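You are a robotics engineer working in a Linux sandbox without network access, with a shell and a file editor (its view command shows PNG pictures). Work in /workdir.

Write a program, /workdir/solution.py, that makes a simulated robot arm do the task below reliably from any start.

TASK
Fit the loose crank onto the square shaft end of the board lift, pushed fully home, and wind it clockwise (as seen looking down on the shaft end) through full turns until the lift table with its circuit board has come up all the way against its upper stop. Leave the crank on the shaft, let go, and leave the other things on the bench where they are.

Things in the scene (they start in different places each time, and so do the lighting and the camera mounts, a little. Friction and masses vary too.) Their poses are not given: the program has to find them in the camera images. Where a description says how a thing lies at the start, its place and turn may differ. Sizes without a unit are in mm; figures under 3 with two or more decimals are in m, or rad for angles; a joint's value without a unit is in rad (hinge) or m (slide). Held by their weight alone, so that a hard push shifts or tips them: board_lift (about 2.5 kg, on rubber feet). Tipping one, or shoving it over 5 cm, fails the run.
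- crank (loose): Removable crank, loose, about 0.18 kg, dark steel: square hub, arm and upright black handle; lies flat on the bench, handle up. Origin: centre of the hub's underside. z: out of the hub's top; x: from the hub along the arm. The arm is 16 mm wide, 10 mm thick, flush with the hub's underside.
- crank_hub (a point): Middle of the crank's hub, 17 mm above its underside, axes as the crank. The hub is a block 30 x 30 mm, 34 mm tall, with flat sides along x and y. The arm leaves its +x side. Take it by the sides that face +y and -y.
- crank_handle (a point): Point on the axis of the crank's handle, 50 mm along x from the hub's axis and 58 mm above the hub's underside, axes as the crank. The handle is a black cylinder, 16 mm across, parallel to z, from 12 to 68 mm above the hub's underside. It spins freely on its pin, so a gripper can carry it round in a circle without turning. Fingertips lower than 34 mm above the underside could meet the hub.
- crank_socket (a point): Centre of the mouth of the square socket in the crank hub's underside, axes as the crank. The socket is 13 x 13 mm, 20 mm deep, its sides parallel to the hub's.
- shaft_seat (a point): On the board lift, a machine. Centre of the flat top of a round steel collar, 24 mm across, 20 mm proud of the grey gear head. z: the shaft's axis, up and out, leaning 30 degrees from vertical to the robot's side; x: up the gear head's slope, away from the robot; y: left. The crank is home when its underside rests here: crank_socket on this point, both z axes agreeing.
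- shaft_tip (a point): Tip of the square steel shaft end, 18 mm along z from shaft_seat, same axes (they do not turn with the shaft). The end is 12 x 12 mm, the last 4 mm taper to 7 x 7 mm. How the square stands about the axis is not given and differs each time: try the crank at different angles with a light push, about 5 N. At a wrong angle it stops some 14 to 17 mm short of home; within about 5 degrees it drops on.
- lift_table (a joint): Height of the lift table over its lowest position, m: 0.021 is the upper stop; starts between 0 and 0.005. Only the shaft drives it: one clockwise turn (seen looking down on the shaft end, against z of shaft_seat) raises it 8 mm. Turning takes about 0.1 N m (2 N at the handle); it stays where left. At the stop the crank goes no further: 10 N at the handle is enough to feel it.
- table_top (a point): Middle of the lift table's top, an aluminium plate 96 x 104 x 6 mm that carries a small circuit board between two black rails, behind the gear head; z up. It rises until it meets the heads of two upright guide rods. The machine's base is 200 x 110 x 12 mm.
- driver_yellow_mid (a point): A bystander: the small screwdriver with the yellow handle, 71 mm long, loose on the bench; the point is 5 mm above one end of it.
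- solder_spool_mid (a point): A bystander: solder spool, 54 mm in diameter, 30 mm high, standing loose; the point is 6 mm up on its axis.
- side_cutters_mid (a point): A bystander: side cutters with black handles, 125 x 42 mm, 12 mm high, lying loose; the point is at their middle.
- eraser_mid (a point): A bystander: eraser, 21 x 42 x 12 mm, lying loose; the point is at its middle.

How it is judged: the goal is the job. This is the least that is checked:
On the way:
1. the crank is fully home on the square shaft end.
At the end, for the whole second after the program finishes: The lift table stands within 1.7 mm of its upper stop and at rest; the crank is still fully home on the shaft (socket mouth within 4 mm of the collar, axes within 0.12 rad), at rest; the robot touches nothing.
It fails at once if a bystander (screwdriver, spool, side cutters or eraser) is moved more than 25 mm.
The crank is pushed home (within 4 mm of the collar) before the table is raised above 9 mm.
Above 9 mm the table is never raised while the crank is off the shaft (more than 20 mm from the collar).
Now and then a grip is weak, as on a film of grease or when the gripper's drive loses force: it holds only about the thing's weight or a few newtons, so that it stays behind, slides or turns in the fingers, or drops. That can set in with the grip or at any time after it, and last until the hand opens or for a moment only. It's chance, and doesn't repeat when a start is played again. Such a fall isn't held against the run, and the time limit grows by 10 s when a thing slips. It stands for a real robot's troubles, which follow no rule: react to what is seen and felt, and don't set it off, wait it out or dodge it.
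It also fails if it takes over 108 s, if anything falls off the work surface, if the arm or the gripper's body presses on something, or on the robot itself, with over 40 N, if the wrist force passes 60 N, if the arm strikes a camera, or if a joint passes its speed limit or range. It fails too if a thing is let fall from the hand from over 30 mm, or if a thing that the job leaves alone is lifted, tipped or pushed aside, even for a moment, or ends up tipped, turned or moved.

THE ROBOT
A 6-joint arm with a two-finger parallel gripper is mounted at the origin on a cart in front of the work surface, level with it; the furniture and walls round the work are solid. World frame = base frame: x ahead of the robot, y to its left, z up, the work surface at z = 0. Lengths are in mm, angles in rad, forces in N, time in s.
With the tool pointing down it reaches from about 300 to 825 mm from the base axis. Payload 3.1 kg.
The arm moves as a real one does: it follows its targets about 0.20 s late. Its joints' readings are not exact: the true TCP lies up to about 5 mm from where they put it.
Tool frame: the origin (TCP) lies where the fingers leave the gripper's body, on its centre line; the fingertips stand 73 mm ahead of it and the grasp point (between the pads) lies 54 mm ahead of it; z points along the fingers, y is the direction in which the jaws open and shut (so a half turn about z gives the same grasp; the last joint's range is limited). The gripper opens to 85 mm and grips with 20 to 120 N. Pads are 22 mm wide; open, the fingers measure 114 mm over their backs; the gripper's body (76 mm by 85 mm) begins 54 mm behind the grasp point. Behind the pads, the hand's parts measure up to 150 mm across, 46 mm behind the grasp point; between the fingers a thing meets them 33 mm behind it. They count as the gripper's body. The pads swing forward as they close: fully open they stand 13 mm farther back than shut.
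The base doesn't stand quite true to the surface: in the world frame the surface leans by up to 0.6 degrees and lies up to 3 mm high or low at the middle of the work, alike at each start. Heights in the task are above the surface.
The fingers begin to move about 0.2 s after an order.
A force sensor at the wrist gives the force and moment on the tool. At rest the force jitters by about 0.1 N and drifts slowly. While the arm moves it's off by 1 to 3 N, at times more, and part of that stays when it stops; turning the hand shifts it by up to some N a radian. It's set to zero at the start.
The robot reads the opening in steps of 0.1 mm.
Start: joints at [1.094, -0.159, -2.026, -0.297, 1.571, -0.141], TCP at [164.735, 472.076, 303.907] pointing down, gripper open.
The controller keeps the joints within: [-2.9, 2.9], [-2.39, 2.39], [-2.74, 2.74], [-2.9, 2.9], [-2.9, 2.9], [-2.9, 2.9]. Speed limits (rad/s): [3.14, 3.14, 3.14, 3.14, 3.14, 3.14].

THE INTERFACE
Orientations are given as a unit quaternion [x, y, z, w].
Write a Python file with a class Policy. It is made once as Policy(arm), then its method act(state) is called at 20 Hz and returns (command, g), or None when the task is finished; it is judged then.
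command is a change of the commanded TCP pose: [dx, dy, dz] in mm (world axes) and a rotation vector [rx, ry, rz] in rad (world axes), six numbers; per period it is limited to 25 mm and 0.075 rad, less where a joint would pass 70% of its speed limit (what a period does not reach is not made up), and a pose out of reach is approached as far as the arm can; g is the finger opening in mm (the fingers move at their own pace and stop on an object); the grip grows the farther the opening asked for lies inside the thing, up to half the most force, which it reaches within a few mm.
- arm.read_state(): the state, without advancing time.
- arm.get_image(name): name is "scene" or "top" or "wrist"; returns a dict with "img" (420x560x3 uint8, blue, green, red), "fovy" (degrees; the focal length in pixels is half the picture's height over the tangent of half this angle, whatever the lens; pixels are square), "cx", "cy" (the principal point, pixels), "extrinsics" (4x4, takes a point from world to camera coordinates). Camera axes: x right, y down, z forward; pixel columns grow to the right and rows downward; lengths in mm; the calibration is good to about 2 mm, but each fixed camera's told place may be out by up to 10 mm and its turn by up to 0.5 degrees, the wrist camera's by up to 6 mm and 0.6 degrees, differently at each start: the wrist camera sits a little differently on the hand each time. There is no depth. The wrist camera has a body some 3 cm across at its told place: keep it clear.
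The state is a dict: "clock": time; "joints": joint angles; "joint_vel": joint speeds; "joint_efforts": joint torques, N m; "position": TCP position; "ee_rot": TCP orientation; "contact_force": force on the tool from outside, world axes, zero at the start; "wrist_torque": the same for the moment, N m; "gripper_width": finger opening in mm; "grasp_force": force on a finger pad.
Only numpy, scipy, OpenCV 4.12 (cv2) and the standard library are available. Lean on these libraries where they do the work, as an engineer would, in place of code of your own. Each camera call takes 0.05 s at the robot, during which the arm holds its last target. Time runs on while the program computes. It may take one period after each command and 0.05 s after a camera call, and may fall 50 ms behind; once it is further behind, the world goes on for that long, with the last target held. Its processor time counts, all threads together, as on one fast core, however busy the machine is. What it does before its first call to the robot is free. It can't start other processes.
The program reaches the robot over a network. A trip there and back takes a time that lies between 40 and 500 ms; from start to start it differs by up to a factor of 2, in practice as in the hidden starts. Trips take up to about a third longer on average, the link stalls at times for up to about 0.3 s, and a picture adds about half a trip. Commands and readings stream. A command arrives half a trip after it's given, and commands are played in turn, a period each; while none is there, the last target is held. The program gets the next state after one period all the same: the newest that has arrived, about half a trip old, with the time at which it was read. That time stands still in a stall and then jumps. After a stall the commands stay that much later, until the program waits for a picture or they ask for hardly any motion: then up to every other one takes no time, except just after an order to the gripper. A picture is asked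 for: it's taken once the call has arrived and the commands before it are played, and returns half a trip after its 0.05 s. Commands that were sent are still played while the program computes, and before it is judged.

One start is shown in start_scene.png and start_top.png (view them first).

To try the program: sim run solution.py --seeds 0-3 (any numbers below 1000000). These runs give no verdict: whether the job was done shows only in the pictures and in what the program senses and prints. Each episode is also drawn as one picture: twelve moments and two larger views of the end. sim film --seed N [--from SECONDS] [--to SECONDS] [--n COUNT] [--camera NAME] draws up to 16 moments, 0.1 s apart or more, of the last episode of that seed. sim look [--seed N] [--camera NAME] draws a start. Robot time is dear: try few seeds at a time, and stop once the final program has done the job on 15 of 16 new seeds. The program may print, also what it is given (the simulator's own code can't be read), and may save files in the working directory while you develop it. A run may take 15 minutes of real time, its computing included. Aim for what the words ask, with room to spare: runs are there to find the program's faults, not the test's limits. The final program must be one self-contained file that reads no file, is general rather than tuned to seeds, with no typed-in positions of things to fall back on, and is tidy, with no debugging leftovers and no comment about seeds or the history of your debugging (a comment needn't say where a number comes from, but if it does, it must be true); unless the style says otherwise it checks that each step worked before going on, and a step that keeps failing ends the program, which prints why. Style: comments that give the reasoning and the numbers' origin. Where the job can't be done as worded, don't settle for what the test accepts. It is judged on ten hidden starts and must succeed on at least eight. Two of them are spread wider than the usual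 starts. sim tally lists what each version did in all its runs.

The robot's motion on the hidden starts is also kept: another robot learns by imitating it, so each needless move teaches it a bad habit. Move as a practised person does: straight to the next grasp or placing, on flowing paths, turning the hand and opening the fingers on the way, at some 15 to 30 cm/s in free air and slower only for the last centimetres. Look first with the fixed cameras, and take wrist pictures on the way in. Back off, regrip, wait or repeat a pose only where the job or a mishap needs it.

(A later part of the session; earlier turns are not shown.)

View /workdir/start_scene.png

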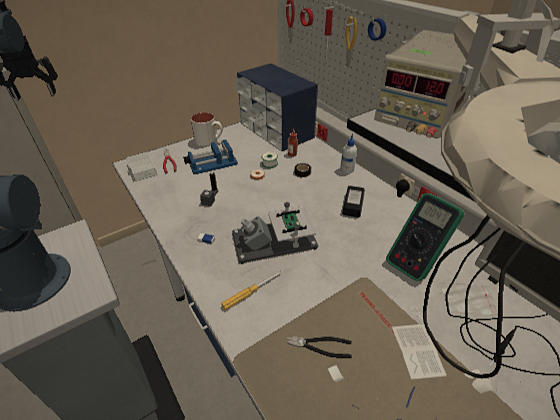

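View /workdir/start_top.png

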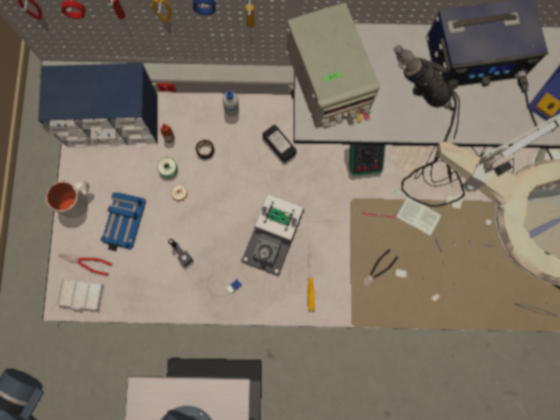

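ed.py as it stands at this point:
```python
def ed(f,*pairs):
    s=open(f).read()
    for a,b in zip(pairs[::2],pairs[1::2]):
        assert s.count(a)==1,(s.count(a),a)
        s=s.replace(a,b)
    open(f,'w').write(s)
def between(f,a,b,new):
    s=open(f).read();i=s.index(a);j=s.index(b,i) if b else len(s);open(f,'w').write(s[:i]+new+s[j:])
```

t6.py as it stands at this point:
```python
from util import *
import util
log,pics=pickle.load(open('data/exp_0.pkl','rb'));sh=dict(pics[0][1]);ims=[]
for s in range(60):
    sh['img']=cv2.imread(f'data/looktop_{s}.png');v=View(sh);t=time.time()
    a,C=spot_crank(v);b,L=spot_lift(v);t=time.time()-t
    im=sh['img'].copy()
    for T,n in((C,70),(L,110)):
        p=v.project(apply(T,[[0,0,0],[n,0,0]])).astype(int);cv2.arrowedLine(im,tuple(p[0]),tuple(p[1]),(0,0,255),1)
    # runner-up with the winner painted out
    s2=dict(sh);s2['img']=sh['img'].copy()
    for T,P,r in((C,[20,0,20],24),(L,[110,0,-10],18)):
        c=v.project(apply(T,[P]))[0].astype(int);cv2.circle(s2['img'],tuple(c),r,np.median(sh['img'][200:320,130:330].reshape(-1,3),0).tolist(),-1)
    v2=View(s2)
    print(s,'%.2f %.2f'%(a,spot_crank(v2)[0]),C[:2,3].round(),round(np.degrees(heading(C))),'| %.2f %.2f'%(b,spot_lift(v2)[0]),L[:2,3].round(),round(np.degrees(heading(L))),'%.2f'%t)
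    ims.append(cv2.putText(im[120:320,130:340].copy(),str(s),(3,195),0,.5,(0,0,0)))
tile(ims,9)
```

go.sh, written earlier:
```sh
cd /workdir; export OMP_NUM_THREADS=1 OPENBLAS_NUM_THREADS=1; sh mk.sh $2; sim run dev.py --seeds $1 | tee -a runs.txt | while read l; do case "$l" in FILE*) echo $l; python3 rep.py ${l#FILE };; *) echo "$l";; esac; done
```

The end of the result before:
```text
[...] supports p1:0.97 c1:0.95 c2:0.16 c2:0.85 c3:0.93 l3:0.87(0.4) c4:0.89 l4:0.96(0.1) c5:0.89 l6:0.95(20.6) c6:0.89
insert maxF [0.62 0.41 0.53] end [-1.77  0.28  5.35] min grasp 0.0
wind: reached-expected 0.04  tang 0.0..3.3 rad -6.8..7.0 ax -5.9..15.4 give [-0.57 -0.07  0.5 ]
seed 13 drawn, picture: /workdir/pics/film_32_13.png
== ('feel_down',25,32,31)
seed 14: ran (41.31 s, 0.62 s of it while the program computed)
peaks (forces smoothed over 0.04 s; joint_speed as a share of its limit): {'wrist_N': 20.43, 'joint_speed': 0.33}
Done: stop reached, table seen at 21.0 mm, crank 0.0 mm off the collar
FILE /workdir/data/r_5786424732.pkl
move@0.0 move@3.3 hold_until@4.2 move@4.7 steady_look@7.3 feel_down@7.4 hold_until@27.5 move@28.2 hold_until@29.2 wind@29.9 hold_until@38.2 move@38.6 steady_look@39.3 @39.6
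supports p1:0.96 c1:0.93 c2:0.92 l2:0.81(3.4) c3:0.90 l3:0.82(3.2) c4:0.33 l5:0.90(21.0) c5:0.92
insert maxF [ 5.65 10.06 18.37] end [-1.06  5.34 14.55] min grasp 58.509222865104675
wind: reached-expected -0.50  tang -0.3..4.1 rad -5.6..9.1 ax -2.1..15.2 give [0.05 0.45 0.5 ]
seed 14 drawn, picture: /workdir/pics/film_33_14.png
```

```bash
cd /workdir && cat part2.py; cat go.sh mk.sh
```

```bash
cd /workdir && cat part1.py; sim tally | tail -40
```

```text


# ---------------------------------------------------------------- the robot

PERIOD = 0.05
GRASP = shift(z=54)  # the grasp point in the tool frame
DOWN = pose(rotvec=(np.pi, 0, 0))  # a tool pointing down, its x along the thing's x
# The controller's first target, as the task gives it. The first reading lies 5 mm lower: the arm sags.
START = pose((164.735, 472.076, 303.907)) @ spin(1.094 + 0.141) @ DOWN
# The wrist camera's told place in the tool frame, read off its extrinsics with the arm at rest.
CAMERA_MOUNT = pose((69.53, -15.165, -70.38), (-0.21443, -0.2148, 1.5607))

# The tool in the crank's frame. Its x runs along the arm, so the camera sees hub and handle.
HUB_GRIP = shift(z=24) @ DOWN @ inv(GRASP)  # fingertips about 6 mm above the underside
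HUB_WIDTH, HANDLE_WIDTH = 30.0, 16.0

HANDLE = (CRANK_RADIUS, 0, 58)
# The handle spins on its pin, so the hand keeps one orientation in the seat's frame all the way round.
# It stands 20 degrees more upright than the shaft: square on, a near lift folds the elbow to its limit.
WINDING = pitch(np.radians(20)) @ DOWN @ inv(GRASP)
WITHDRAWN = shift(15, 0, 115) @ pitch(np.radians(10)) @ DOWN @ inv(GRASP)  # sees crank and table

# Crank poses in the seat's frame. From beside the shaft the camera sees it past the handle.
BESIDE_SHAFT = shift(-30, 66, 48)
OVER_SHAFT = shift(z=SHAFT_LENGTH + 10)

TURN_PER_MM = 2 * np.pi / 8  # of the crank, for the table's rise
TRIES = 4
MAX_GAP = 2.5

# How far a first guess may be off: along x, y, z and about x, y, z of the thing; then the table.
ON_BENCH = (10, 10, 6, 0.01, 0.01, 0.2)
LIFT_DOUBT = (10, 10, 6, 0.015, 0.015, 0.1, 2)
IN_HAND = (3, 1, 3, 0.01, 0.1, 0.01)  # the pads fix all but sliding and pitching between them
ON_SHAFT = (0.3, 0.3, 3, 0.03, 0.03, 0.2)


class Mishap(Exception):
    """A step went wrong in a way that another try may mend."""


class Failure(Exception):
    """The job cannot go on."""


class Policy:
    """The job is written as generators that yield the tool's next target, one per period."""

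    def __init__(self, arm):
        self.arm = arm
        self.state = None
        self.target = START
        self.opening = 85.0
        self.holding = None  # width of what should be between the fingers
        self.camera_error = np.zeros(3)  # in the tool frame
        self.crank = None  # its pose where last seen, on the bench or on the shaft
        self.held = None  # its pose in the tool frame
        self.lift = None
        self.table = 2.5  # the middle of its starting range, until it is measured
        self.steps = self.job()

    def act(self, state):
        self.state = state
        try:
            if self.holding and state["gripper_width"] < self.holding - 4:
                self.holding = None
                target = self.steps.throw(Mishap("the crank slipped out of the fingers"))
            else:
                target = next(self.steps)
        except StopIteration:
            return None
        except (Failure, Mishap) as reason:
            print("Giving up:", reason)
            return None
        command = np.r_[target[:3, 3] - self.target[:3, 3], rotvec(target @ inv(self.target))]
        self.target = target
        return command, self.opening

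    @property
    def hand(self):
        return pose(self.state["position"], Rotation.from_quat(self.state["ee_rot"]).as_rotvec())

    @property
    def wrench(self):
        """Rows: force and torque. Both drift as the hand turns, so each use takes its own zero."""
        return np.array([self.state["contact_force"], self.state["wrist_torque"]])

    @property
    def seat(self):
        return self.lift @ SEAT

    def job(self):
        self.survey()
        yield from self.fit_crank()
        yield from self.raise_table()

    # ------------------------------------------------------------ moving

    def move(self, goal, via=(), speed=300.0):
        """One smooth move; the grasp point follows a curve drawn towards the via points."""
        start, end = self.target @ GRASP, goal @ GRASP
        corners = np.array([start[:3, 3], *via, end[:3, 3]])
        curve = BSpline(np.repeat([0, 1], len(corners)), corners, len(corners) - 1)(np.linspace(0, 1, 100))
        along = np.r_[0, np.cumsum(np.linalg.norm(np.diff(curve, axis=0), axis=1) + 1e-9)]
        turn = rotvec(inv(start) @ end)
        if abs(heading(end) - heading(start)) > np.pi:  # the last joint cannot pass the half turn
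            turn *= 1 - 2 * np.pi / np.linalg.norm(turn)
        # The easing peaks at 1.5 times the mean speed. Limits: 1.2 rad/s turning, 900 mm/s^2, and
        # 0.5 rad/s tilting, because near the base the wrist joint runs three times as fast as the tilt.
        duration = max(1.5 * along[-1] / speed, 1.5 * abs(turn[2]) / 1.2, 1.5 * np.hypot(*turn[:2]) / 0.5,
                       np.sqrt(6 * along[-1] / 900))
        for t in np.linspace(0, 1, int(duration / PERIOD) + 2)[1:]:
            eased = t * t * (3 - 2 * t)
            T = start @ pose(rotvec=turn * eased)
            T[:3, 3] = [np.interp(eased * along[-1], along, c) for c in curve.T]
            yield T @ inv(GRASP)

    def hold_until(self, done, timeout):
        for _ in range(int(timeout / PERIOD)):
            if done():
                return True
            yield self.target
        return False

    def grip(self, width):
        self.opening = width - 8  # far enough inside for the full grip
        firm = yield from self.hold_until(
            lambda: self.state["grasp_force"] > 30 or self.state["gripper_width"] < width - 5, 1.6)
        if abs(self.state["gripper_width"] - width) > 4:
            raise Mishap(f"the fingers closed to {self.state['gripper_width']:.0f} mm, not {width:.0f} mm")
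        if not firm:
            raise Mishap("the grip is weak")
        self.holding = width

    def release(self, opening):
        self.holding = None
        self.opening = opening
        clear = min(self.state["gripper_width"] + 4, opening - 1)
        if not (yield from self.hold_until(lambda: self.state["gripper_width"] > clear, 2.0)):
            raise Failure("the fingers do not open")

    # ------------------------------------------------------------ seeing

    def survey(self):
        view = View(self.arm.get_image("top"))
        score, self.lift = spot_lift(view)
        if score < 0.6:
            raise Failure("the top camera does not show the lift")
        self.see_crank_from_top(view)

    def see_crank_from_top(self, view):
        view.hidden = [apply(self.lift, np.vstack([part.points for part in LIFT]))]  # its rails look much alike
        score, self.crank = spot_crank(view)
        if score < 0.7:
            raise Failure("the top camera does not show the crank standing upright on the bench")

    def steady_look(self, periods):
        """The arm runs 0.2 s behind its target, and in dim light that motion blurs the picture."""
        for _ in range(periods):
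            yield self.target
        return self.look()

    def look(self):
        """A wrist picture, and the tool's pose when it was taken; the arm need not be at rest."""
        view = View(self.arm.get_image("wrist"))
        hand = view.camera @ inv(CAMERA_MOUNT)
        view.camera = hand @ pose(self.camera_error) @ CAMERA_MOUNT
        view.hidden = [apply(hand, p) for p in hand_outline(self.holding or self.opening)]
        return view, hand

    def calibrate_camera(self, view, hand):
        """Where the open pads appear tells how the camera really sits on the hand."""
        hidden, view.hidden = view.hidden, []
        pads = view.find(PADS, [hand @ shift(z=z) for z in (-5, -2.5, 0, 2.5, 5)], 9, (5, 5, 5, 1e-3, 1e-3, 1e-3))
        view.hidden = hidden
        if pads.support > 0.6:
            self.camera_error = self.camera_error - (inv(hand) @ pads.pose)[:3, 3]
            view.camera = hand @ pose(self.camera_error) @ CAMERA_MOUNT

    def see_crank_on_bench(self, view):
        """Near where it is expected, or else anywhere in view and turned any way."""
        fit = view.find(CRANK, [self.crank @ spin(a) for a in (-0.15, 0, 0.15)], 35, ON_BENCH)
        if fit.support < 0.65:
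            guesses = [self.crank @ spin(a) for a in np.radians(np.arange(0, 360, 12))]
            fit = view.find(CRANK, guesses, 60, ON_BENCH)
        return fit.pose if fit.support >= 0.65 else None

    def see_crank_in_hand(self, view, hand):
        """Measure how the crank sits in the fingers, allowing for it to have slid or pitched."""
        fit = view.find(CRANK, [hand @ self.held], 4, IN_HAND)
        if fit.support < 0.65:
            guesses = [hand @ GRASP @ shift(z=z) @ pitch(-a) @ inv(GRASP) @ inv(HUB_GRIP)
                       for z in (-12, -6, 0, 6, 12, 18) for a in np.radians(np.arange(-16, 81, 8))]
            starts = sorted((view.slide(CRANK, T, 6) for T in guesses), key=lambda pair: -pair[0])[:4]
            fit = max([fit] + [view.fit(CRANK, T, IN_HAND) for _, T in starts], key=lambda f: f.support)
        if fit.support < 0.4:
            raise Mishap("the crank cannot be made out in the fingers")
        self.held = inv(hand) @ fit.pose
        view.hidden += [apply(fit.pose, part.points) for part in CRANK]

    def see_lift(self, view, reach):
        guesses = [self.lift @ spin(a) for a in (-0.06, 0, 0.06)]
        fit = view.find(LIFT, guesses, reach, LIFT_DOUBT, self.table)
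        if fit.support < 0.55:
            raise Mishap("the lift cannot be made out in the wrist picture")
        self.lift, self.table = fit.pose, fit.table

    def see_crank_on_shaft(self, view):
        """Measure lift, table and crank with the hand off them. Returns the gap to the collar."""
        fingers = view.hidden
        view.hidden = fingers + [apply(self.crank, part.points) for part in CRANK]
        self.see_lift(view, 20)
        view.hidden = fingers
        _, turn = best((view.slide(CRANK, self.seat @ spin(a), 3)[0], a) for a in np.radians(np.arange(0, 360, 4)))
        start = self.seat @ spin(turn)
        # The lift is drawn behind the crank, so that edges of dark on dark are left out.
        backdrop = [Part(p.tone, apply(inv(start) @ self.lift, p.points + (0, 0, p.rides * self.table)), False)
                    for p in LIFT]
        fit = view.fit(backdrop + CRANK, start, ON_SHAFT)
        on_seat = inv(self.seat) @ fit.pose
        if fit.support < 0.5 or np.hypot(*on_seat[:2, 3]) > 4:
            raise Failure("the crank is no longer seen on the shaft")
        # With its handle downhill the crank tips in the socket's play, and then looks higher than it is.
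        gap = max(on_seat[2, 3] - 20 * tilt(on_seat), 0)
        self.crank = self.seat @ shift(z=gap) @ spin(heading(on_seat))
        return gap

    # ------------------------------------------------------------ putting the crank on

    def fit_crank(self):
        for attempt in range(TRIES):
            try:
                yield from self.pick_up(first=attempt == 0)
                angle = yield from self.carry_to_shaft()
                yield from self.push_home(angle)
                return
            except Mishap as reason:
                print("Fitting the crank:", reason)
                yield from self.clear_hand()
        raise Failure("the crank could not be put on the shaft")

    def pick_up(self, first):
        view, hand = yield from self.look_over_crank()
        if first:
            self.calibrate_camera(view, hand)
        crank = self.see_crank_on_bench(view)
        if crank is None:
            crank = yield from self.search_bench()
        elif first:  # the top camera's error is much the same at the lift as at the crank
            self.lift = pose(crank[:3, 3] - self.crank[:3, 3]) @ self.lift
        self.crank = crank
        self.opening = HUB_WIDTH + 22
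        yield from self.move(crank @ HUB_GRIP, [apply(crank, (0, 0, 75)), apply(crank, (0, 0, 55))], 200)
        yield from self.grip(HUB_WIDTH)
        self.held = inv(HUB_GRIP)

    def look_over_crank(self):
        if abs(wrap(heading(self.crank) - np.arctan2(self.crank[1, 3], self.crank[0, 3]))) > 2.7:
            raise Failure("the crank points at the robot, beyond the last joint's range")
        yield from self.move(shift(z=80) @ self.crank @ HUB_GRIP)  # fingertips above the handle's top
        return self.look()

    def search_bench(self):
        """The crank is not below the hand: leave the top camera a free view and look again."""
        yield from self.move(START, [(self.target @ GRASP)[:3, 3] + (0, 0, 120)])
        self.see_crank_from_top(View(self.arm.get_image("top")))
        view, _ = yield from self.look_over_crank()
        crank = self.see_crank_on_bench(view)
        if crank is None:
            raise Failure("the wrist camera does not show the crank standing upright on the bench")
        return crank

    def carry_to_shaft(self):
        """Returns the turn about the shaft at which the socket matches the square end."""
        # Near the base the hand stays more upright for this picture, again to spare the elbow.
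        upright = pitch(np.radians(np.clip((550 - np.hypot(*self.lift[:2, 3])) / 4, 0, 15)))
        yield from self.move(self.seat @ upright @ BESIDE_SHAFT @ HUB_GRIP, [apply(self.crank, (0, 0, 130))])
        view, hand = self.look()
        self.check_hold(view, hand)
        self.see_lift(view, 30)
        angle = square_angle(view, self.lift)
        yield from self.move(self.seat @ OVER_SHAFT @ spin(angle) @ inv(self.held), [apply(self.seat, (-5, 8, 75))])
        # Crank and lift in one picture, this near the goal: the arm's and the camera's errors cancel.
        view, hand = yield from self.steady_look(3)
        self.check_hold(view, hand)
        self.see_lift(view, 6)
        return angle

    def check_hold(self, view, hand):
        """A small slip is allowed for in the hand's pose; after a large one it is safer to regrip."""
        self.see_crank_in_hand(view, hand)
        slip = HUB_GRIP @ self.held
        if tilt(slip) > 0.25 or abs(slip[2, 3]) > 9:
            raise Mishap("the crank has shifted in the fingers")

    def push_home(self, angle):
        for _ in range(TRIES):
            yield from self.feel_down(angle)
            view, hand = self.look()  # the feel alone would be fooled by a crank that slid in the fingers
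            self.see_crank_in_hand(view, hand)
            on_seat = inv(self.seat) @ hand @ self.held
            angle = heading(on_seat)
            if on_seat[2, 3] < 2 and tilt(on_seat) < 0.1:
                self.crank = self.seat @ spin(angle)
                return
            if on_seat[2, 3] > 12.5 or tilt(on_seat) > 0.15:  # not on the square: more pushing cannot help
                break
        raise Mishap("the crank does not go home")

    def feel_down(self, angle):
        """Slide the crank down the shaft until the collar is felt, twisting it if the taper stops it.

        The arm pushes with about 13 N per mm that it is held back, and a touch is known only some
        0.45 s after the command. So wherever a touch may come, the target is kept on a short lead
        ahead of the measured depth; that bounds the force whatever the delay.
        """
        seat = self.seat
        depth = (inv(seat) @ self.target @ self.held)[2, 3]
        side = np.zeros(2)
        zero = self.wrench
        twist = drag = 0.0  # smoothed torque about the shaft, N m; friction along it, N
        sweeps = None       # the turns still to try
        for _ in range(int(25 / PERIOD)):
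            *across, gap = (inv(seat) @ self.hand @ self.held)[:3, 3]
            if gap > SHAFT_LENGTH + 1.5:  # still in free air
                zero += 0.3 * (self.wrench - zero)
            push, torque = (self.wrench - zero) @ seat[:3, 2]
            twist += 0.3 * (torque - twist)
            if gap < 2.5 and push > drag + 4 or gap < 12.5 and push > 14 or gap < -2:
                break
            if gap > 12.5:  # the taper may stop it
                floor = min(SHAFT_LENGTH + 0.5, gap - (1.7 if push < 4 else 0.7 if push < 9 else 0.0))
                if push > 4:
                    if sweeps is None:  # first the way the taper turns it
                        sweeps = [angle + np.copysign(1, twist) * a for a in np.radians((15, -15, 48, -48))]
                    if abs(sweeps[0] - angle) < 0.005:
                        sweeps.pop(0)
                        if not sweeps:
                            break
                    angle += np.clip(sweeps[0] - angle, -0.2 * PERIOD, 0.2 * PERIOD)
            else:  # the square is in: it knows place and turn better than the camera, so follow it
                floor = max(gap - (7 if push < 4 else 2), min(1.2, gap - 1.2))
                side += 0.1 * np.clip(across - side, -0.5, 0.5) * (np.hypot(*side) < 2.5)
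                angle += PERIOD * np.clip(1.5 * deadband(twist, 0.04), -0.12, 0.12)
                if gap > 3:
                    drag += 0.3 * (np.clip(push, 0, 8) - drag)
            depth = max(depth - 30 * PERIOD, floor) if push > 4 else max(depth - 30 * PERIOD, min(depth, floor))
            yield seat @ shift(*side, depth) @ spin(angle) @ inv(self.held)
        yield seat @ shift(*side, gap - 0.4) @ spin(angle) @ inv(self.held)  # keep just a light push

    def clear_hand(self):
        """After a mishap: put the crank back where it was taken, if it is still held, and get clear."""
        try:
            if self.holding:
                yield from self.put_back()
        except Mishap as reason:
            print("Putting the crank back:", reason)
        yield from self.release(70.0)
        self.opening = 85.0
        height = (self.target @ GRASP)[2, 3]
        if height < 90 or np.linalg.norm((self.target @ GRASP - self.lift)[:3, 3]) < 70:
            yield from self.move(self.target @ shift(z=-65))

    def put_back(self):
        on_seat = inv(self.seat) @ self.target @ self.held
        if np.hypot(*on_seat[:2, 3]) < 30 and on_seat[2, 3] < 40:
            yield from self.move(pose(self.seat[:3, 2] * (45 - on_seat[2, 3])) @ self.target, speed=100)
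        # The hand leans to set the crank down as level as it can, its lowest point just off the bench.
        goal = pitch(-np.clip(rotvec(HUB_GRIP @ self.held)[1], -0.6, 0.6)) @ HUB_GRIP
        points = np.vstack([apply(self.held, part.points) for part in CRANK] + hand_outline(HUB_WIDTH)[:2])
        goal = self.crank @ shift(-(goal @ self.held)[0, 3], 0, 1.5 - apply(goal, points)[:, 2].min()) @ goal
        yield from self.move(goal, [apply(self.crank, (0, 0, 160))])
        yield from self.hold_until(lambda: np.linalg.norm((self.hand - goal)[:3, 3]) < 4, 1.0)

    # ------------------------------------------------------------ winding

    def raise_table(self):
        yield from self.release(55.0)
        via = [apply(self.crank, (0, 0, 70))]  # up first: the handle must pass below the palm
        for _ in range(TRIES + 1):
            felt = False
            try:
                handle = apply(inv(self.seat) @ self.crank, HANDLE)
                yield from self.move(self.seat @ pose(handle) @ WINDING, via, 200)
                felt = yield from self.wind()
            except Mishap as reason:
                print("Winding:", reason)
            before = self.lift
            gap = yield from self.withdraw()
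            # A machine that came along with the hand tells of the stop as well as the force does.
            dragged = np.linalg.norm((self.lift - before)[:2, 3]) > 8
            if (felt or dragged) and self.table > TABLE_STOP - 0.7:
                break
            print(f"Taking the handle again, table at {self.table:.1f} mm")
            via = [apply(self.crank, (CRANK_RADIUS, 0, 105))]
        else:
            raise Failure("the table could not be wound to its stop")
        if gap > MAX_GAP:
            gap = yield from self.reseat()
        print(f"Done: stop reached, table seen at {self.table:.1f} mm, crank {gap:.1f} mm off the collar")

    def withdraw(self):
        """Let go, draw back over the shaft and look at the result. Returns the crank's gap."""
        yield from self.release(70.0)
        x, y, _ = (inv(self.seat) @ self.target @ GRASP)[:3, 3]
        yield from self.move(self.seat @ shift(y=0.5 * y) @ WITHDRAWN, [apply(self.seat, (x, y, 120))], 200)
        view, _ = yield from self.steady_look(6)
        return self.see_crank_on_shaft(view)

    def reseat(self):
        """The crank has crept up the shaft. A push on the handle would jam it, so take it by the hub."""
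        angle = heading(inv(self.seat) @ self.crank)
        grip = spin(wrap(angle, np.pi) - angle) @ HUB_GRIP  # either way round: the nearer
        yield from self.move(self.crank @ shift(z=80) @ grip)
        yield from self.move(self.crank @ grip, speed=150)
        yield from self.grip(HUB_WIDTH)
        self.held = inv(grip)
        yield from self.feel_down(angle)
        yield from self.release(50.0)
        yield from self.move(self.crank @ shift(z=60) @ grip)
        gap = yield from self.withdraw()
        if gap > MAX_GAP:
            raise Failure(f"the crank stays {gap:.1f} mm off the collar")
        return gap

    def wind(self):
        """Grip the handle and carry it round clockwise. Returns whether the stop was felt.

        The table's height tells to within about 0.3 rad where the stop will come. So only the last
        bit is slow, and the hand never goes far past it, where it would drag the machine along.
        """
        first_crank, first_table, first_target = self.crank, self.table, self.target
        axes = first_crank[:3, :3]
        expected = max(TABLE_STOP - first_table, 0) * TURN_PER_MM
        yield from self.grip(HANDLE_WIDTH)
        zero = self.wrench

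        def target(angle):
            offset = CRANK_RADIUS * np.r_[np.cos(angle) - 1, -np.sin(angle), 0] + give
            return pose(axes @ offset) @ first_target

        turned = reached = rate = 0.0  # commanded and measured angle; commanded rad/s
        give = np.zeros(3)
        history = []  # of the resistance before the last bit
        resisting = weak = 0  # periods in a row
        while reached < expected + 0.6:
            x, y, _ = ((self.hand - first_target) @ GRASP)[:3, 3] @ axes
            reached += wrap(np.arctan2(-y, x + CRANK_RADIUS) - reached)
            self.table = min(first_table + reached / TURN_PER_MM, TABLE_STOP)
            self.crank = first_crank @ spin(-reached)
            force = (self.wrench - zero)[0] @ axes
            outward = np.r_[np.cos(reached), -np.sin(reached), 0]
            resistance = force @ (np.sin(reached), np.cos(reached), 0)
            self.dbg = (turned, reached, expected, resistance, force @ outward, force[2], give.copy())
            if np.linalg.norm(force) > 40:
                raise Mishap("the handle binds")
            weak = weak + 1 if self.state["grasp_force"] < 10 else 0
            if weak > 5:
                raise Mishap("the grip has gone weak")
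            # The machine begins to slide at about 8 N, so the stop is taken as a small rise over the
            # usual 2 N; by the time the hand has halted, the push has grown to about 10 N.
            if reached < expected - 0.5:
                history.append(resistance)
                limit = 10.0
            else:
                limit = np.median(history[-15:] or [2.0]) + 3.5
            resisting = resisting + 1 if resistance > limit else 0
            if resisting >= 3:
                yield target(reached)  # take the load off at once
                return True
            # Yield slowly to forces that do no work, but do not follow the crank up the shaft.
            give += PERIOD * 0.15 * (deadband(force @ outward, 2) * outward + (0, 0, deadband(force[2] - 1, 2)))
            give[2] = np.clip(give[2], -1.5, 0.5)
            left = max(expected - 0.3 - turned, 0)
            rate = min(rate + 3.0 * PERIOD, 1.8, np.sqrt(0.3 ** 2 + 2 * 2.0 * left))
            if turned < expected - 0.3 or turned - reached < 0.3:  # wait when the readings stall
                turned += rate * PERIOD
            yield target(turned)
        return False


def deadband(value, width):
    return np.sign(value) * np.maximum(abs(value) - width, 0)
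cd /workdir; export OMP_NUM_THREADS=1 OPENBLAS_NUM_THREADS=1; sh mk.sh $2; sim run dev.py --seeds $1 | tee -a runs.txt | while read l; do case "$l" in FILE*) echo $l; python3 rep.py ${l#FILE };; *) echo "$l";; esac; done
cd /workdir; cat part1.py part2.py > solution.py; cat solution.py wrap.py $1 > dev.py
```

```text
"""Fit the crank on the board lift's shaft and wind the table up to its stop.

The top camera finds crank and lift roughly. Wrist pictures on the way in, fitted with outline
models, give the exact poses, the turn of the square shaft end and the table's height. The crank
is put on under force control, taken again by its handle and wound until the stop is felt.

Units: mm, rad, N, s. Poses are 4x4 matrices.
"""
from collections import namedtuple

import cv2
import numpy as np
from scipy.interpolate import BSpline
from scipy.ndimage import map_coordinates
from scipy.spatial.transform import Rotation

cv2.setNumThreads(1)  # every thread's time is charged to the robot's clock


# ---------------------------------------------------------------- geometry

def pose(position=(0, 0, 0), rotvec=(0, 0, 0)):
    T = np.eye(4)
    T[:3, :3] = Rotation.from_rotvec(rotvec).as_matrix()
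    T[:3, 3] = position
    return T


def shift(x=0.0, y=0.0, z=0.0):
    return pose((x, y, z))


def spin(angle):
    return pose(rotvec=(0, 0, angle))


def pitch(angle):
    return pose(rotvec=(0, angle, 0))


def inv(T):
    return np.linalg.inv(T)


def apply(T, points):
    return np.asarray(points) @ T[:3, :3].T + T[:3, 3]


def rotvec(T):
    return Rotation.from_matrix(T[:3, :3]).as_rotvec()


def heading(T):
    return np.arctan2(T[1, 0], T[0, 0])


def tilt(T):
    return np.arccos(np.clip(T[2, 2], -1, 1))


def wrap(angle, period=2 * np.pi):
    return (angle + period / 2) % period - period / 2


def box(x0, x1, y0, y1, z0, z1):
    return np.array([[x, y, z] for x in (x0, x1) for y in (y0, y1) for z in (z0, z1)], float)


def cylinder(x, y, radius, z0, z1):
    a = np.arange(16) * np.pi / 8
    ring = np.c_[x + radius * np.cos(a), y + radius * np.sin(a)]
    return np.vstack([np.c_[ring, np.full(16, z)] for z in (z0, z1)])


# ---------------------------------------------------------------- models

# A convex piece of a thing. tone: rough brightness, 0 to 1; traced: its outline is used in fits;
# rides: it goes up with the lift's table. Pieces are listed so that later ones hide earlier ones.
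Part = namedtuple("Part", "tone points traced rides", defaults=(True, False))
BENCH_TONE = 0.7

# Sizes that the task does not give were measured by fitting these models to wrist pictures.
CRANK_RADIUS = 50.0
CRANK = [
    Part(0.2, box(0, 50, -8, 8, 0, 10)),                                                       # arm
    Part(0.2, cylinder(50, 0, 10, 0, 10)),                                                     # its eye
    Part(0.2, np.vstack([box(-15, 15, -15, 15, 0, 33), box(-14, 14, -14, 14, 34, 34)])),       # hub
    Part(0.6, cylinder(0, 0, 6, 35, 35.6)),                                                    # its cap
    Part(0.06, np.vstack([cylinder(50, 0, 8, 12, 65.8), cylinder(50, 0, 5.8, 68, 68)])),       # handle
    Part(0.6, cylinder(50, 0, 3.7, 69.2, 69.7)),                                               # its cap
]

# The lift's frame: origin at the shaft's seat, z up, x towards the table.
SEAT = pitch(-np.pi / 6)  # the seat's frame in it
SEAT_HEIGHT = 72.0
TABLE_X = 110.7
TABLE_LOWEST = -18.8
TABLE_STOP = 21.0
SHAFT_LENGTH = 18.0


def lift_model():
    def on_head(points):
        return apply(SEAT, points)

    def on_table(points):
        return points + (TABLE_X, 0, TABLE_LOWEST)

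    sides = (-1, 1)
    corners = [(i, j) for i in sides for j in sides]
    base = [Part(0.22, box(-34.5, 165.5, -55, 55, -69.3, -62.8))]
    base += [Part(0.7, cylinder(-24.5, 45.1 * j, 4.7, -59, -57)) for j in sides]
    head = [Part(0.3, on_head(box(-27.6, 27.6, -29.3, 29.3, -48, -21.8)), traced=False),
            Part(0.4, on_head(box(-27.6, 27.6, -29.3, 29.3, -21.8, -21.8)))]
    head += [Part(0.22, on_head(cylinder(21 * i, 23 * j, 3.1, -21, -17.5))) for i, j in corners]
    head += [Part(0.22, on_head(cylinder(0, 0, 19.7, -21, -16.5))),  # bearing boss
             Part(0.45, on_head(cylinder(0, 0, 11.9, -15, 0))),      # collar: side, top
             Part(0.65, on_head(cylinder(0, 0, 11.9, 0, 0)))]
    # Only the rails tell the table's height: the plate's edge is bright or dark as the light falls.
    table = [Part(0.8, on_table(box(-48, 48, -52, 52, -6, 0)), traced=False, rides=True),
             Part(0.3, on_table(box(-17.5, 17.5, -26, 26, 4, 6)), traced=False, rides=True)]
    table += [Part(0.06, on_table(box(-29.6, 29.6, 30 * j - 2.6, 30 * j + 2.6, 0, 6.4)), rides=True)
              for j in sides]
    table += [Part(0.7, on_table(cylinder(22 * i, 30 * j, 3, 7, 10)), traced=False, rides=True)
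              for i, j in corners]
    rods = [Part(0.35, cylinder(TABLE_X, 42 * j, 4, -14, 1.8), traced=False) for j in sides]
    rods += [Part(0.22, cylinder(TABLE_X, 42 * j, 7.2, 1.8, 6.6)) for j in sides]
    # The square end comes last. Its turn is unknown: it stands here as the cylinder round it.
    return base + head + table + rods + [Part(0.5, on_head(cylinder(0, 0, 8, 0, 16)), traced=False)]


LIFT = lift_model()

# The black faces of the open finger pads, in the tool frame, and the knuckles that hide their roots.
PADS = [Part(0.05, np.vstack([box(-11, 11, 42.5 * j, 43.5 * j, 22.5, 56.6),
                              box(-7.6, 7.6, 42.5 * j, 43.5 * j, 60, 60)])) for j in (-1, 1)]
PADS += [Part(0.05, box(-16, 12, 40 * j, 60 * j, 0, 26), traced=False) for j in (-1, 1)]


def hand_outline(opening):
    """Convex pieces round the fingers and the body, in the tool frame: what they hide is not used."""
    w = opening / 2
    pads = [box(-12, 12, (w - 0.5) * j, (w + 15) * j, 25, 74) for j in (-1, 1)]
    links = [box(-18, 18, (w - 0.5) * j, (w + 35) * j, -15, 35) for j in (-1, 1)]
    return pads + links + [box(-20, 20, -75, 75, -20, -12)]


# ---------------------------------------------------------------- vision

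Edges = namedtuple("Edges", "points rides pixels normals")  # normals point to the brighter side
Fit = namedtuple("Fit", "pose table support")  # support: share of the outline seen in the picture


class View:
    """One picture with its pinhole camera, and the ways to find a model in it."""

    def __init__(self, shot):
        self.colour = shot["img"]
        self.size = np.array(self.colour.shape[1::-1])
        self.focal = self.size[1] / 2 / np.tan(np.radians(shot["fovy"]) / 2)
        self.centre = np.array([shot["cx"], shot["cy"]])
        self.camera = inv(shot["extrinsics"])
        grey = cv2.cvtColor(self.colour, cv2.COLOR_BGR2GRAY).astype(np.float32)
        self.grey = cv2.GaussianBlur(grey, (0, 0), 0.7)
        self.hidden = []  # convex sets of world points that stand in front of what is sought
        self._directions = None

    def project(self, points):
        q = apply(inv(self.camera), points)
        return self.centre + self.focal * q[:, :2] / np.maximum(q[:, 2:], 5.0)

    def on_plane(self, pixel, height):
        ray = self.camera[:3, :3] @ np.r_[(pixel - self.centre) / self.focal, 1]
        return self.camera[:3, 3] + ray * (height - self.camera[2, 3]) / ray[2]

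    def covered(self):
        mask = np.zeros(self.grey.shape, np.uint8)
        for points in self.hidden:
            paint(mask, self.project(points), 1)
        return mask > 0

    def edges(self, parts, T, table=0.0, step=3):
        """Points every few pixels along the model's visible outlines that should show contrast."""
        rides = np.concatenate([np.full(len(p.points), p.rides) for p in parts])
        points = np.vstack([p.points for p in parts]) + np.outer(rides, (0, 0, table))
        world = apply(T, points)
        uv = self.project(world)
        owner = np.zeros(self.grey.shape, np.uint8)
        rows, first = [], 0
        for number, part in enumerate(parts, 1):
            a = first + paint(owner, uv[first:first + len(part.points)], number)
            first += len(part.points)
            if part.traced:
                b = np.roll(a, -1)
                side = uv[b] - uv[a]
                length = np.linalg.norm(side, axis=1) + 1e-9
                ends = np.r_[0, np.cumsum(length)]
                along = np.arange(0.5, ends[-1], step)
                k = np.searchsorted(ends, along) - 1
                rows.append(np.c_[np.full(len(k), number), a[k], b[k], (along - ends[k]) / length[k],
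                                  side[k, 1] / length[k], -side[k, 0] / length[k]])
        owner[self.covered()] = 255
        rows = np.vstack(rows)
        number, a, b = rows[:, :3].astype(int).T
        outward = rows[:, 4:]
        sample = points[a] + rows[:, 3:4] * (points[b] - points[a])
        pixels = self.project(apply(T, sample))

        def owner_at(q):
            q = np.clip(np.round(q).astype(int), 0, self.size - 1)
            return owner[q[:, 1], q[:, 0]]

        tones = np.array([BENCH_TONE] + [p.tone for p in parts])
        beyond = owner_at(pixels + 2 * outward)
        contrast = np.log(tones[np.minimum(beyond, len(parts))] / tones[number])
        keep = ((owner_at(pixels - 1.2 * outward) == number) & (beyond < number) & (abs(contrast) > 0.25)
                & (pixels > 4).all(1) & (pixels < self.size - 5).all(1))
        normals = outward * np.sign(contrast)[:, None]
        return Edges(sample[keep], rides[a][keep], pixels[keep], normals[keep])

    def directions(self):
        """The gradient scaled to unit length where it is above the noise: light does not change it."""
        if self._directions is None:
            g = np.dstack([cv2.Sobel(self.grey, -1, *d, scale=1 / 8) for d in ((1, 0), (0, 1))])
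            self._directions = g / np.sqrt((g * g).sum(2, keepdims=True) + 1.5 ** 2)
        return self._directions

    def slide(self, parts, T, reach, table=0.0, prior=40):
        """Move the model across the picture, by up to reach mm, to where its outline agrees best.

        Returns (mean agreement, pose). The mean counts some extra points as not agreeing, so that a
        pose cannot win by hiding most of the model.
        """
        e = self.edges(parts, T, table, step=4)
        if len(e.pixels) < 15:
            return -1.0, T
        depth = apply(inv(self.camera) @ T, e.points)[:, 2].mean()
        r = int(np.clip(reach * self.focal / depth, 1, 90))
        padded = cv2.copyMakeBorder(self.directions(), r, r, r, r, cv2.BORDER_CONSTANT)
        score = np.zeros((2 * r + 1, 2 * r + 1), np.float32)
        for (u, v), normal in zip(np.round(e.pixels).astype(int), e.normals):
            score += cv2.transform(padded[v:v + 2 * r + 1, u:u + 2 * r + 1], normal[None])
        _, peak, _, at = cv2.minMaxLoc(score)
        move = self.camera[:3, :2] @ (np.array(at) - r) * depth / self.focal
        return peak / (len(e.pixels) + prior), pose(move) @ T

    def nearest_edge(self, e, reach):
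        """Offset along each normal to a strong, near step of the right sense, and whether there is one."""
        s = np.arange(-reach - 1, reach + 1.01, 0.5)
        q = e.pixels[:, None] + s[None, :, None] * e.normals[:, None]
        profile = map_coordinates(self.grey, [q[..., 1], q[..., 0]], order=1, mode="nearest")
        slope = profile[:, 2:] - profile[:, :-2]
        before, mid, after, s = slope[:, :-2], slope[:, 1:-1], slope[:, 2:], s[2:-2]
        peaks = (mid >= before) & (mid > after) & (mid > 1.5)
        k = np.argmax(peaks * np.sqrt(abs(mid)) / (1 + (1.5 * s / reach) ** 2), axis=1)
        at = (np.arange(len(k)), k)
        bend = np.minimum(before[at] - 2 * mid[at] + after[at], -1e-6)
        return s[k] + np.clip(0.25 * (before[at] - after[at]) / bend, -0.5, 0.5), peaks.any(1)

    def fit(self, parts, start, sigma, table=0.0, reaches=(7, 5, 3, 2, 2)):
        """Robust Gauss-Newton fit of the outline to the picture's edges.

        sigma: how far start may be off along and about its own axes, then the same for the table.
        """
        sigma = np.r_[sigma, 1e-3][:7]
        x = np.zeros(7)
        support = 0.0
        for reach in reaches:
            e = self.edges(parts, start @ pose(x[:3], x[3:6]), table + x[6])
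            if len(e.pixels) < 15:
                return Fit(start, table, 0.0)
            offset, found = self.nearest_edge(e, reach)
            lowest = e.points - np.outer(e.rides, (0, 0, x[6]))

            def across(x):
                points = lowest + np.outer(e.rides, (0, 0, x[6]))
                moved = self.project(apply(start @ pose(x[:3], x[3:6]), points)) - e.pixels
                return (moved * e.normals).sum(1)

            J = np.column_stack([across(x + 1e-3 * d) / 1e-3 for d in np.eye(7)])
            dx = np.zeros(7)
            for _ in range(4):
                miss = offset - J @ dx
                weight = found / (1 + (4 * miss / reach) ** 2)
                dx = np.linalg.solve(J.T * weight @ J + np.diag(sigma ** -2.0),
                                     J.T * weight @ offset - x / sigma ** 2)
            x += dx
            support = np.mean(found & (abs(offset - J @ dx) < 1))
        return Fit(start @ pose(x[:3], x[3:6]), table + x[6], support)

    def find(self, parts, guesses, reach, sigma, table=0.0):
        """Slide each guess into place and fit the best."""
        _, start = best(self.slide(parts, T, reach, table) for T in guesses)
        return self.fit(parts, start, sigma, table)

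    def likeness(self, parts, T, reach=7):
        """Correlation with a flat-shaded drawing of the model, for things only a few pixels across."""
        polygons = np.split(self.project(apply(T, np.vstack([p.points for p in parts]))),
                            np.cumsum([len(p.points) for p in parts])[:-1])
        low = np.floor(np.vstack(polygons).min(0)).astype(int) - 4
        high = np.ceil(np.vstack(polygons).max(0)).astype(int) + 4
        if (low < reach).any() or (high > self.size - reach).any():
            return -1.0, T
        drawing = np.full(2 * (high - low)[::-1], BENCH_TONE, np.float32)  # at twice the resolution
        for part, polygon in zip(parts, polygons):
            paint(drawing, 2 * (polygon - low), part.tone)
        patch = self.grey[low[1] - reach:high[1] + reach, low[0] - reach:high[0] + reach]
        _, peak, _, at = cv2.minMaxLoc(cv2.matchTemplate(patch, cv2.pyrDown(drawing), cv2.TM_CCOEFF_NORMED))
        origin = self.on_plane(self.project(T[None, :3, 3])[0] + at - reach, T[2, 3])
        return peak, pose(origin - T[:3, 3]) @ T


def best(scored):
    return max(scored, key=lambda pair: pair[0])


def paint(image, pixels, value):
    """Fill the pixels' convex hull; returns the indices of its corners."""
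    hull = cv2.convexHull(pixels.astype(np.float32), returnPoints=False)[:, 0]
    cv2.fillConvexPoly(image, np.round(pixels[hull] * 16).astype(np.int32), value, shift=4)
    return hull


def spot(view, masks, area, parts, landmark, height):
    """Try the model at every turn on each reachable blob of a fitting area (mm^2).

    landmark: the model's point that a blob's centre stands for; height: its origin over the bench.
    Returns (score, pose). The score is the mean of shape and outline agreement: shadows spoil
    the first and clutter the second, but seldom both.
    """
    points = []
    for mask in masks:
        _, _, stats, centres = cv2.connectedComponentsWithStats((mask & ~view.covered()).astype(np.uint8))
        for count, centre in zip(stats[1:, cv2.CC_STAT_AREA], centres[1:]):
            point = view.on_plane(centre, height + landmark[2])
            scale = np.linalg.norm(point - view.camera[:3, 3]) / view.focal
            if (area[0] < count * scale ** 2 < area[1] and 280 < np.hypot(*point[:2]) < 900
                    and all(np.linalg.norm(point - other) > 10 for other in points)):
                points.append(point)

    def turned(T, degrees):
        return [T @ pose(landmark) @ spin(a) @ inv(pose(landmark)) for a in np.radians(degrees)]

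    found = [(-1.0, None)]
    for point in points:
        start = pose(point - landmark)
        score, T = best(view.likeness(parts, T) for T in turned(start, range(0, 360, 15)))
        if score > 0.55:
            score, T = best(view.likeness(parts, T) for T in turned(T, range(-8, 9, 2)))
            found.append(((score + view.slide(parts, T, 4, prior=0)[0]) / 2, T))
    return best(found)


def spot_crank(view):
    """The crank is a small blob darker than the bench; the stricter masks part it from shadows."""
    bench = cv2.morphologyEx(view.grey, cv2.MORPH_CLOSE, np.ones((31, 31), np.uint8))
    return spot(view, [view.grey < k * bench for k in (0.72, 0.58, 0.45)], (900, 5000), CRANK, (20, 0, 20), 0.0)


def spot_lift(view):
    """The lift is given away by its green circuit board."""
    blue, green, red = cv2.split(cv2.blur(view.colour, (3, 3)).astype(np.float32))
    masks = [(green > k * red + 3) & (green > 1.05 * blue) for k in (1.15, 1.5)]
    return spot(view, masks, (500, 3000), LIFT, (TABLE_X, 0, TABLE_LOWEST + 8), SEAT_HEIGHT)


def square_angle(view, lift):
    """The turn of the square end about its axis, from how well its edges line up with the picture's.

    Its faces may be lighter or darker than what lies behind them, so each edge may have either sense.
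    """
    seat = lift @ SEAT
    eye = apply(inv(seat), view.camera[:3, 3])
    angles = np.radians(np.arange(-45, 45, 1.5))
    scores = []
    for angle in angles:
        lines = []
        for side in range(4):
            T = spin(angle + side * np.pi / 2)
            seen, next_seen = eye @ T[:3, :2] > 6
            lines.append(apply(T, [(5.8, -5.8, 14), (5.8, 5.8, 14)]))       # where the taper begins
            if seen:
                lines.append(apply(T, [(5.8, -5.8, 0.4), (5.8, 5.8, 0.4)]))  # its foot on the collar
            if seen or next_seen:
                lines.append(apply(T, [(5.8, 5.8, 0.4), (5.8, 5.8, 14)]))    # its corner
        ends = view.project(apply(seat, np.vstack(lines))).reshape(-1, 2, 1, 1, 2)
        run = ends[:, 1] - ends[:, 0]
        length = np.linalg.norm(run, axis=-1, keepdims=True) + 1e-9
        normal = run[..., ::-1] * (1, -1) / length
        # Samples: [line, offset across it of up to a pixel, place along it, u and v].
        q = ends[:, 0] + normal * np.linspace(-1, 1, 5)[:, None, None] + run * np.linspace(0.12, 0.88, 10)[:, None]
        cosine = sum(map_coordinates(view.directions()[..., k], [q[..., 1], q[..., 0]], order=1) * normal[..., k]
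                     for k in (0, 1))
        scores.append(abs(np.mean(cosine ** 5, axis=2)).max(axis=1) @ length.ravel())
    # The score repeats every quarter turn: take the circular mean of its peak.
    weights = np.maximum(scores - 0.5 * (np.max(scores) + np.median(scores)), 0)
    return np.angle(weights @ np.exp(4j * angles)) / 4
versions 1-4: 6 runs
version 5, dev.py: 3 runs, on seeds 1,3-4; peak wrist force 21 N, highest fall 0 mm, largest shift of a thing to be left alone 0 mm
version 6, dev.py: 4 runs, on seeds 3,8,20,58; peak wrist force 13 N, highest fall 0 mm, largest shift of a thing to be left alone 0 mm
version 7, dev.py: 8 runs, on seeds 5-6,11,23,25,44-45,52; peak wrist force 25 N, highest fall 0 mm, largest shift of a thing to be left alone 0 mm
version 8, dev.py: 4 runs, on seeds 11,25,45,52; peak wrist force 26 N, highest fall 0 mm, largest shift of a thing to be left alone 0 mm
version 9, dev.py: 1 runs, on seeds 7; peak wrist force 11 N, highest fall 0 mm, largest shift of a thing to be left alone 0 mm
version 10, dev.py: 1 runs, on seeds 9; peak wrist force 6 N, highest fall 40 mm, largest shift of a thing to be left alone 0 mm
version 11, dev.py: 1 runs, on seeds 10; peak wrist force 30 N, highest fall 0 mm, largest shift of a thing to be left alone 0 mm
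version 12, dev.py: 1 runs, on seeds 12; peak wrist force 16 N, highest fall 0 mm, largest shift of a thing to be left alone 0 mm
version 13, dev.py: 1 runs, on seeds 7; peak wrist force 11 N, highest fall 0 mm, largest shift of a thing to be left alone 0 mm
version 14, dev.py: 1 runs, on seeds 10; peak wrist force 28 N, highest fall 0 mm, largest shift of a thing to be left alone 0 mm
version 15, dev.py: 1 runs, on seeds 13; peak wrist force 17 N, highest fall 31 mm, largest shift of a thing to be left alone 0 mm
version 16, dev.py: 1 runs, on seeds 14; peak wrist force 20 N, highest fall 0 mm, largest shift of a thing to be left alone 0 mm
The program as it stands hasn't run.
```

```bash
cd /workdir && export OMP_NUM_THREADS=1 OPENBLAS_NUM_THREADS=1 && python3 - <<'E'
from ed import *
ed('part2.py',
'''        view, hand = self.look()
        self.check_hold(view, hand)
        self.see_lift(view, 30)''','''        view, hand = self.look()
        self.see_crank_in_hand(view, hand)
        self.check_hold()
        self.see_lift(view, 30)''',
'''        self.check_hold(view, hand)
        self.see_lift(view, 6)''','''        self.see_crank_in_hand(view, hand)
        self.check_hold()
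        self.see_lift(view, 6)''',
'''    def check_hold(self, view, hand):
        """A small slip is allowed for in the hand's pose; after a large one it is safer to regrip."""
        self.see_crank_in_hand(view, hand)
''','''    def check_hold(self):
        """A small slip is allowed for in the hand's pose; after a large one it is safer to regrip."""
''',
'''        for _ in range(TRIES):
            yield from self.feel_down(angle)
''','''        # The square's turn is seen to about 2 degrees, so a narrow search comes first. The wide one
        # spans more than the quarter turn after which the square repeats.
        for search in np.radians((15, 48, 15)):
            yield from self.feel_down(angle, search)
''',
'''            if on_seat[2, 3] > 12.5 or tilt(on_seat) > 0.15:  # not on the square: more pushing cannot help
                break
''','''            if tilt(on_seat) > 0.15:  # askew: more pushing cannot help
                break
            if on_seat[2, 3] > ON_TAPER:
                self.check_hold()
''',
'''    def feel_down(self, angle):
        """Slide the crank down the shaft until the collar is felt, twisting it if the taper stops it.

''','''    def feel_down(self, angle, search):
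        """Slide the crank down until the collar is felt; if the taper stops it, twist by +-search.

''',
'''[angle + np.copysign(1, twist) * a for a in np.radians((15, -15, 48, -48))]''','''[angle + np.copysign(search, twist), angle - np.copysign(search, twist)]''',
'''gap < 12.5 and push > 14''','''gap < ON_TAPER and push > 14''',
'''if gap > 12.5:  # the taper may stop it''','''if gap > ON_TAPER:''',
'''        yield from self.feel_down(angle)
        yield from self.release(50.0)''','''        yield from self.feel_down(angle, 0.0)
        yield from self.release(50.0)''',
'''for z in (-12, -6, 0, 6, 12, 18)''','''for z in range(-18, 19, 6)''',
'''TRIES = 4
MAX_GAP = 2.5
''','''ON_TAPER = 12.5  # at a wrong turn the crank stops 14 to 17 mm short of home: below this, the square is in
MAX_GAP = 2.5  # to the collar: the task's 4 mm, less what the camera may be off
TRIES = 4
''')
E
cat > mk.sh <<'E'
cd /workdir; cat part1.py part2.py | grep -v 'self.dbg' > solution.py; cat part1.py part2.py wrap.py $1 > dev.py
E
cat inj.py; cat wrap.py; sh mk.sh; time python3 t6.py | tail -8
```

```text

_Q=Policy
class Policy(_Q):
    n=0
    def act(s,st):
        r=super().act(st)
        if r is None: return r
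        c,g=r;tag=s.log[-1][0]
        if SC[0] in tag or s.n: s.n+=1
        if SC[1]<s.n<=SC[2] and (s.holding or s.n<SC[1]+14): g=SC[3]
        elif s.n>SC[1] and not s.holding: s.n=10**6
        return c,g


import pickle as _pk, time as _t, os as _os
np.set_printoptions(precision=2,suppress=True,linewidth=200)
_P=Policy
_fits=[]
_find=View.find
def _f(s,parts,g,reach,sigma,table=0.0):
    f=_find(s,parts,g,reach,sigma,table);_fits.append((s.idx,'crank' if parts is CRANK else 'lift' if parts is LIFT else 'pads' if parts is PADS else 'other',f.pose,f.table,f.support,s.camera.copy(),list(s.hidden)));return f
View.find=_f
_fit=View.fit
def _g(s,parts,start,sigma,*a,**k):
    f=_fit(s,parts,start,sigma,*a,**k)
    if sigma is ON_SHAFT: _fits.append((s.idx,'crank',f.pose,0,f.support,s.camera.copy(),list(s.hidden)))
    return f
View.fit=_g
class Policy(_P):
    def __init__(s,arm):
        s.log=[];s.pics=[];s.notes=[];s.dbg=None
        class A:
            def get_image(_,n):
                im=arm.get_image(n);s.pics.append((n,im,s.state['clock']));View.idx=len(s.pics)-1;return im
        super().__init__(A())
    def act(s,st):
        try: r=super().act(st)
        except Exception:
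            import traceback;print(traceback.format_exc());r=None
        g=s.steps;names=[]
        while g is not None and hasattr(g,'gi_code'): names.append(g.gi_code.co_name);g=g.gi_yieldfrom
        s.log.append(('/'.join(names[2:]),st,s.target,s.opening,s.dbg,s.lift,s.held));s.dbg=None
        if r is None:
            n='/workdir/data/r_%d.pkl'%(_t.time_ns()//1000%10**10);print('FILE',n)
            _pk.dump(dict(log=s.log,pics=s.pics,fits=_fits,err=s.camera_error),open(n,'wb'));_fits.clear()
        return r
52 0.86 0.64 [590.  12.] -34 | 0.87 -1.00 [ 523. -195.] -19 0.35
53 0.92 0.64 [548.  61.] 56 | 0.88 -1.00 [ 547. -202.] 17 0.31
54 0.89 0.60 [434.  71.] -38 | 0.85 -1.00 [ 535. -176.] 4 0.26
55 0.92 0.64 [465.  96.] 13 | 0.84 -1.00 [ 536. -145.] 2 0.30
56 0.91 0.62 [507.  87.] 17 | 0.87 -1.00 [ 564. -131.] 17 0.38
57 0.91 0.62 [453. -12.] -30 | 0.89 -1.00 [ 509. -195.] -11 0.28
58 0.92 0.61 [563.   8.] 0 | 0.87 -1.00 [512. -98.] -17 0.22
59 0.93 0.62 [490. -56.] -49 | 0.88 -1.00 [ 485. -188.] 2 0.28

real	0m30.457s
user	0m30.140s
sys	0m0.212s
```

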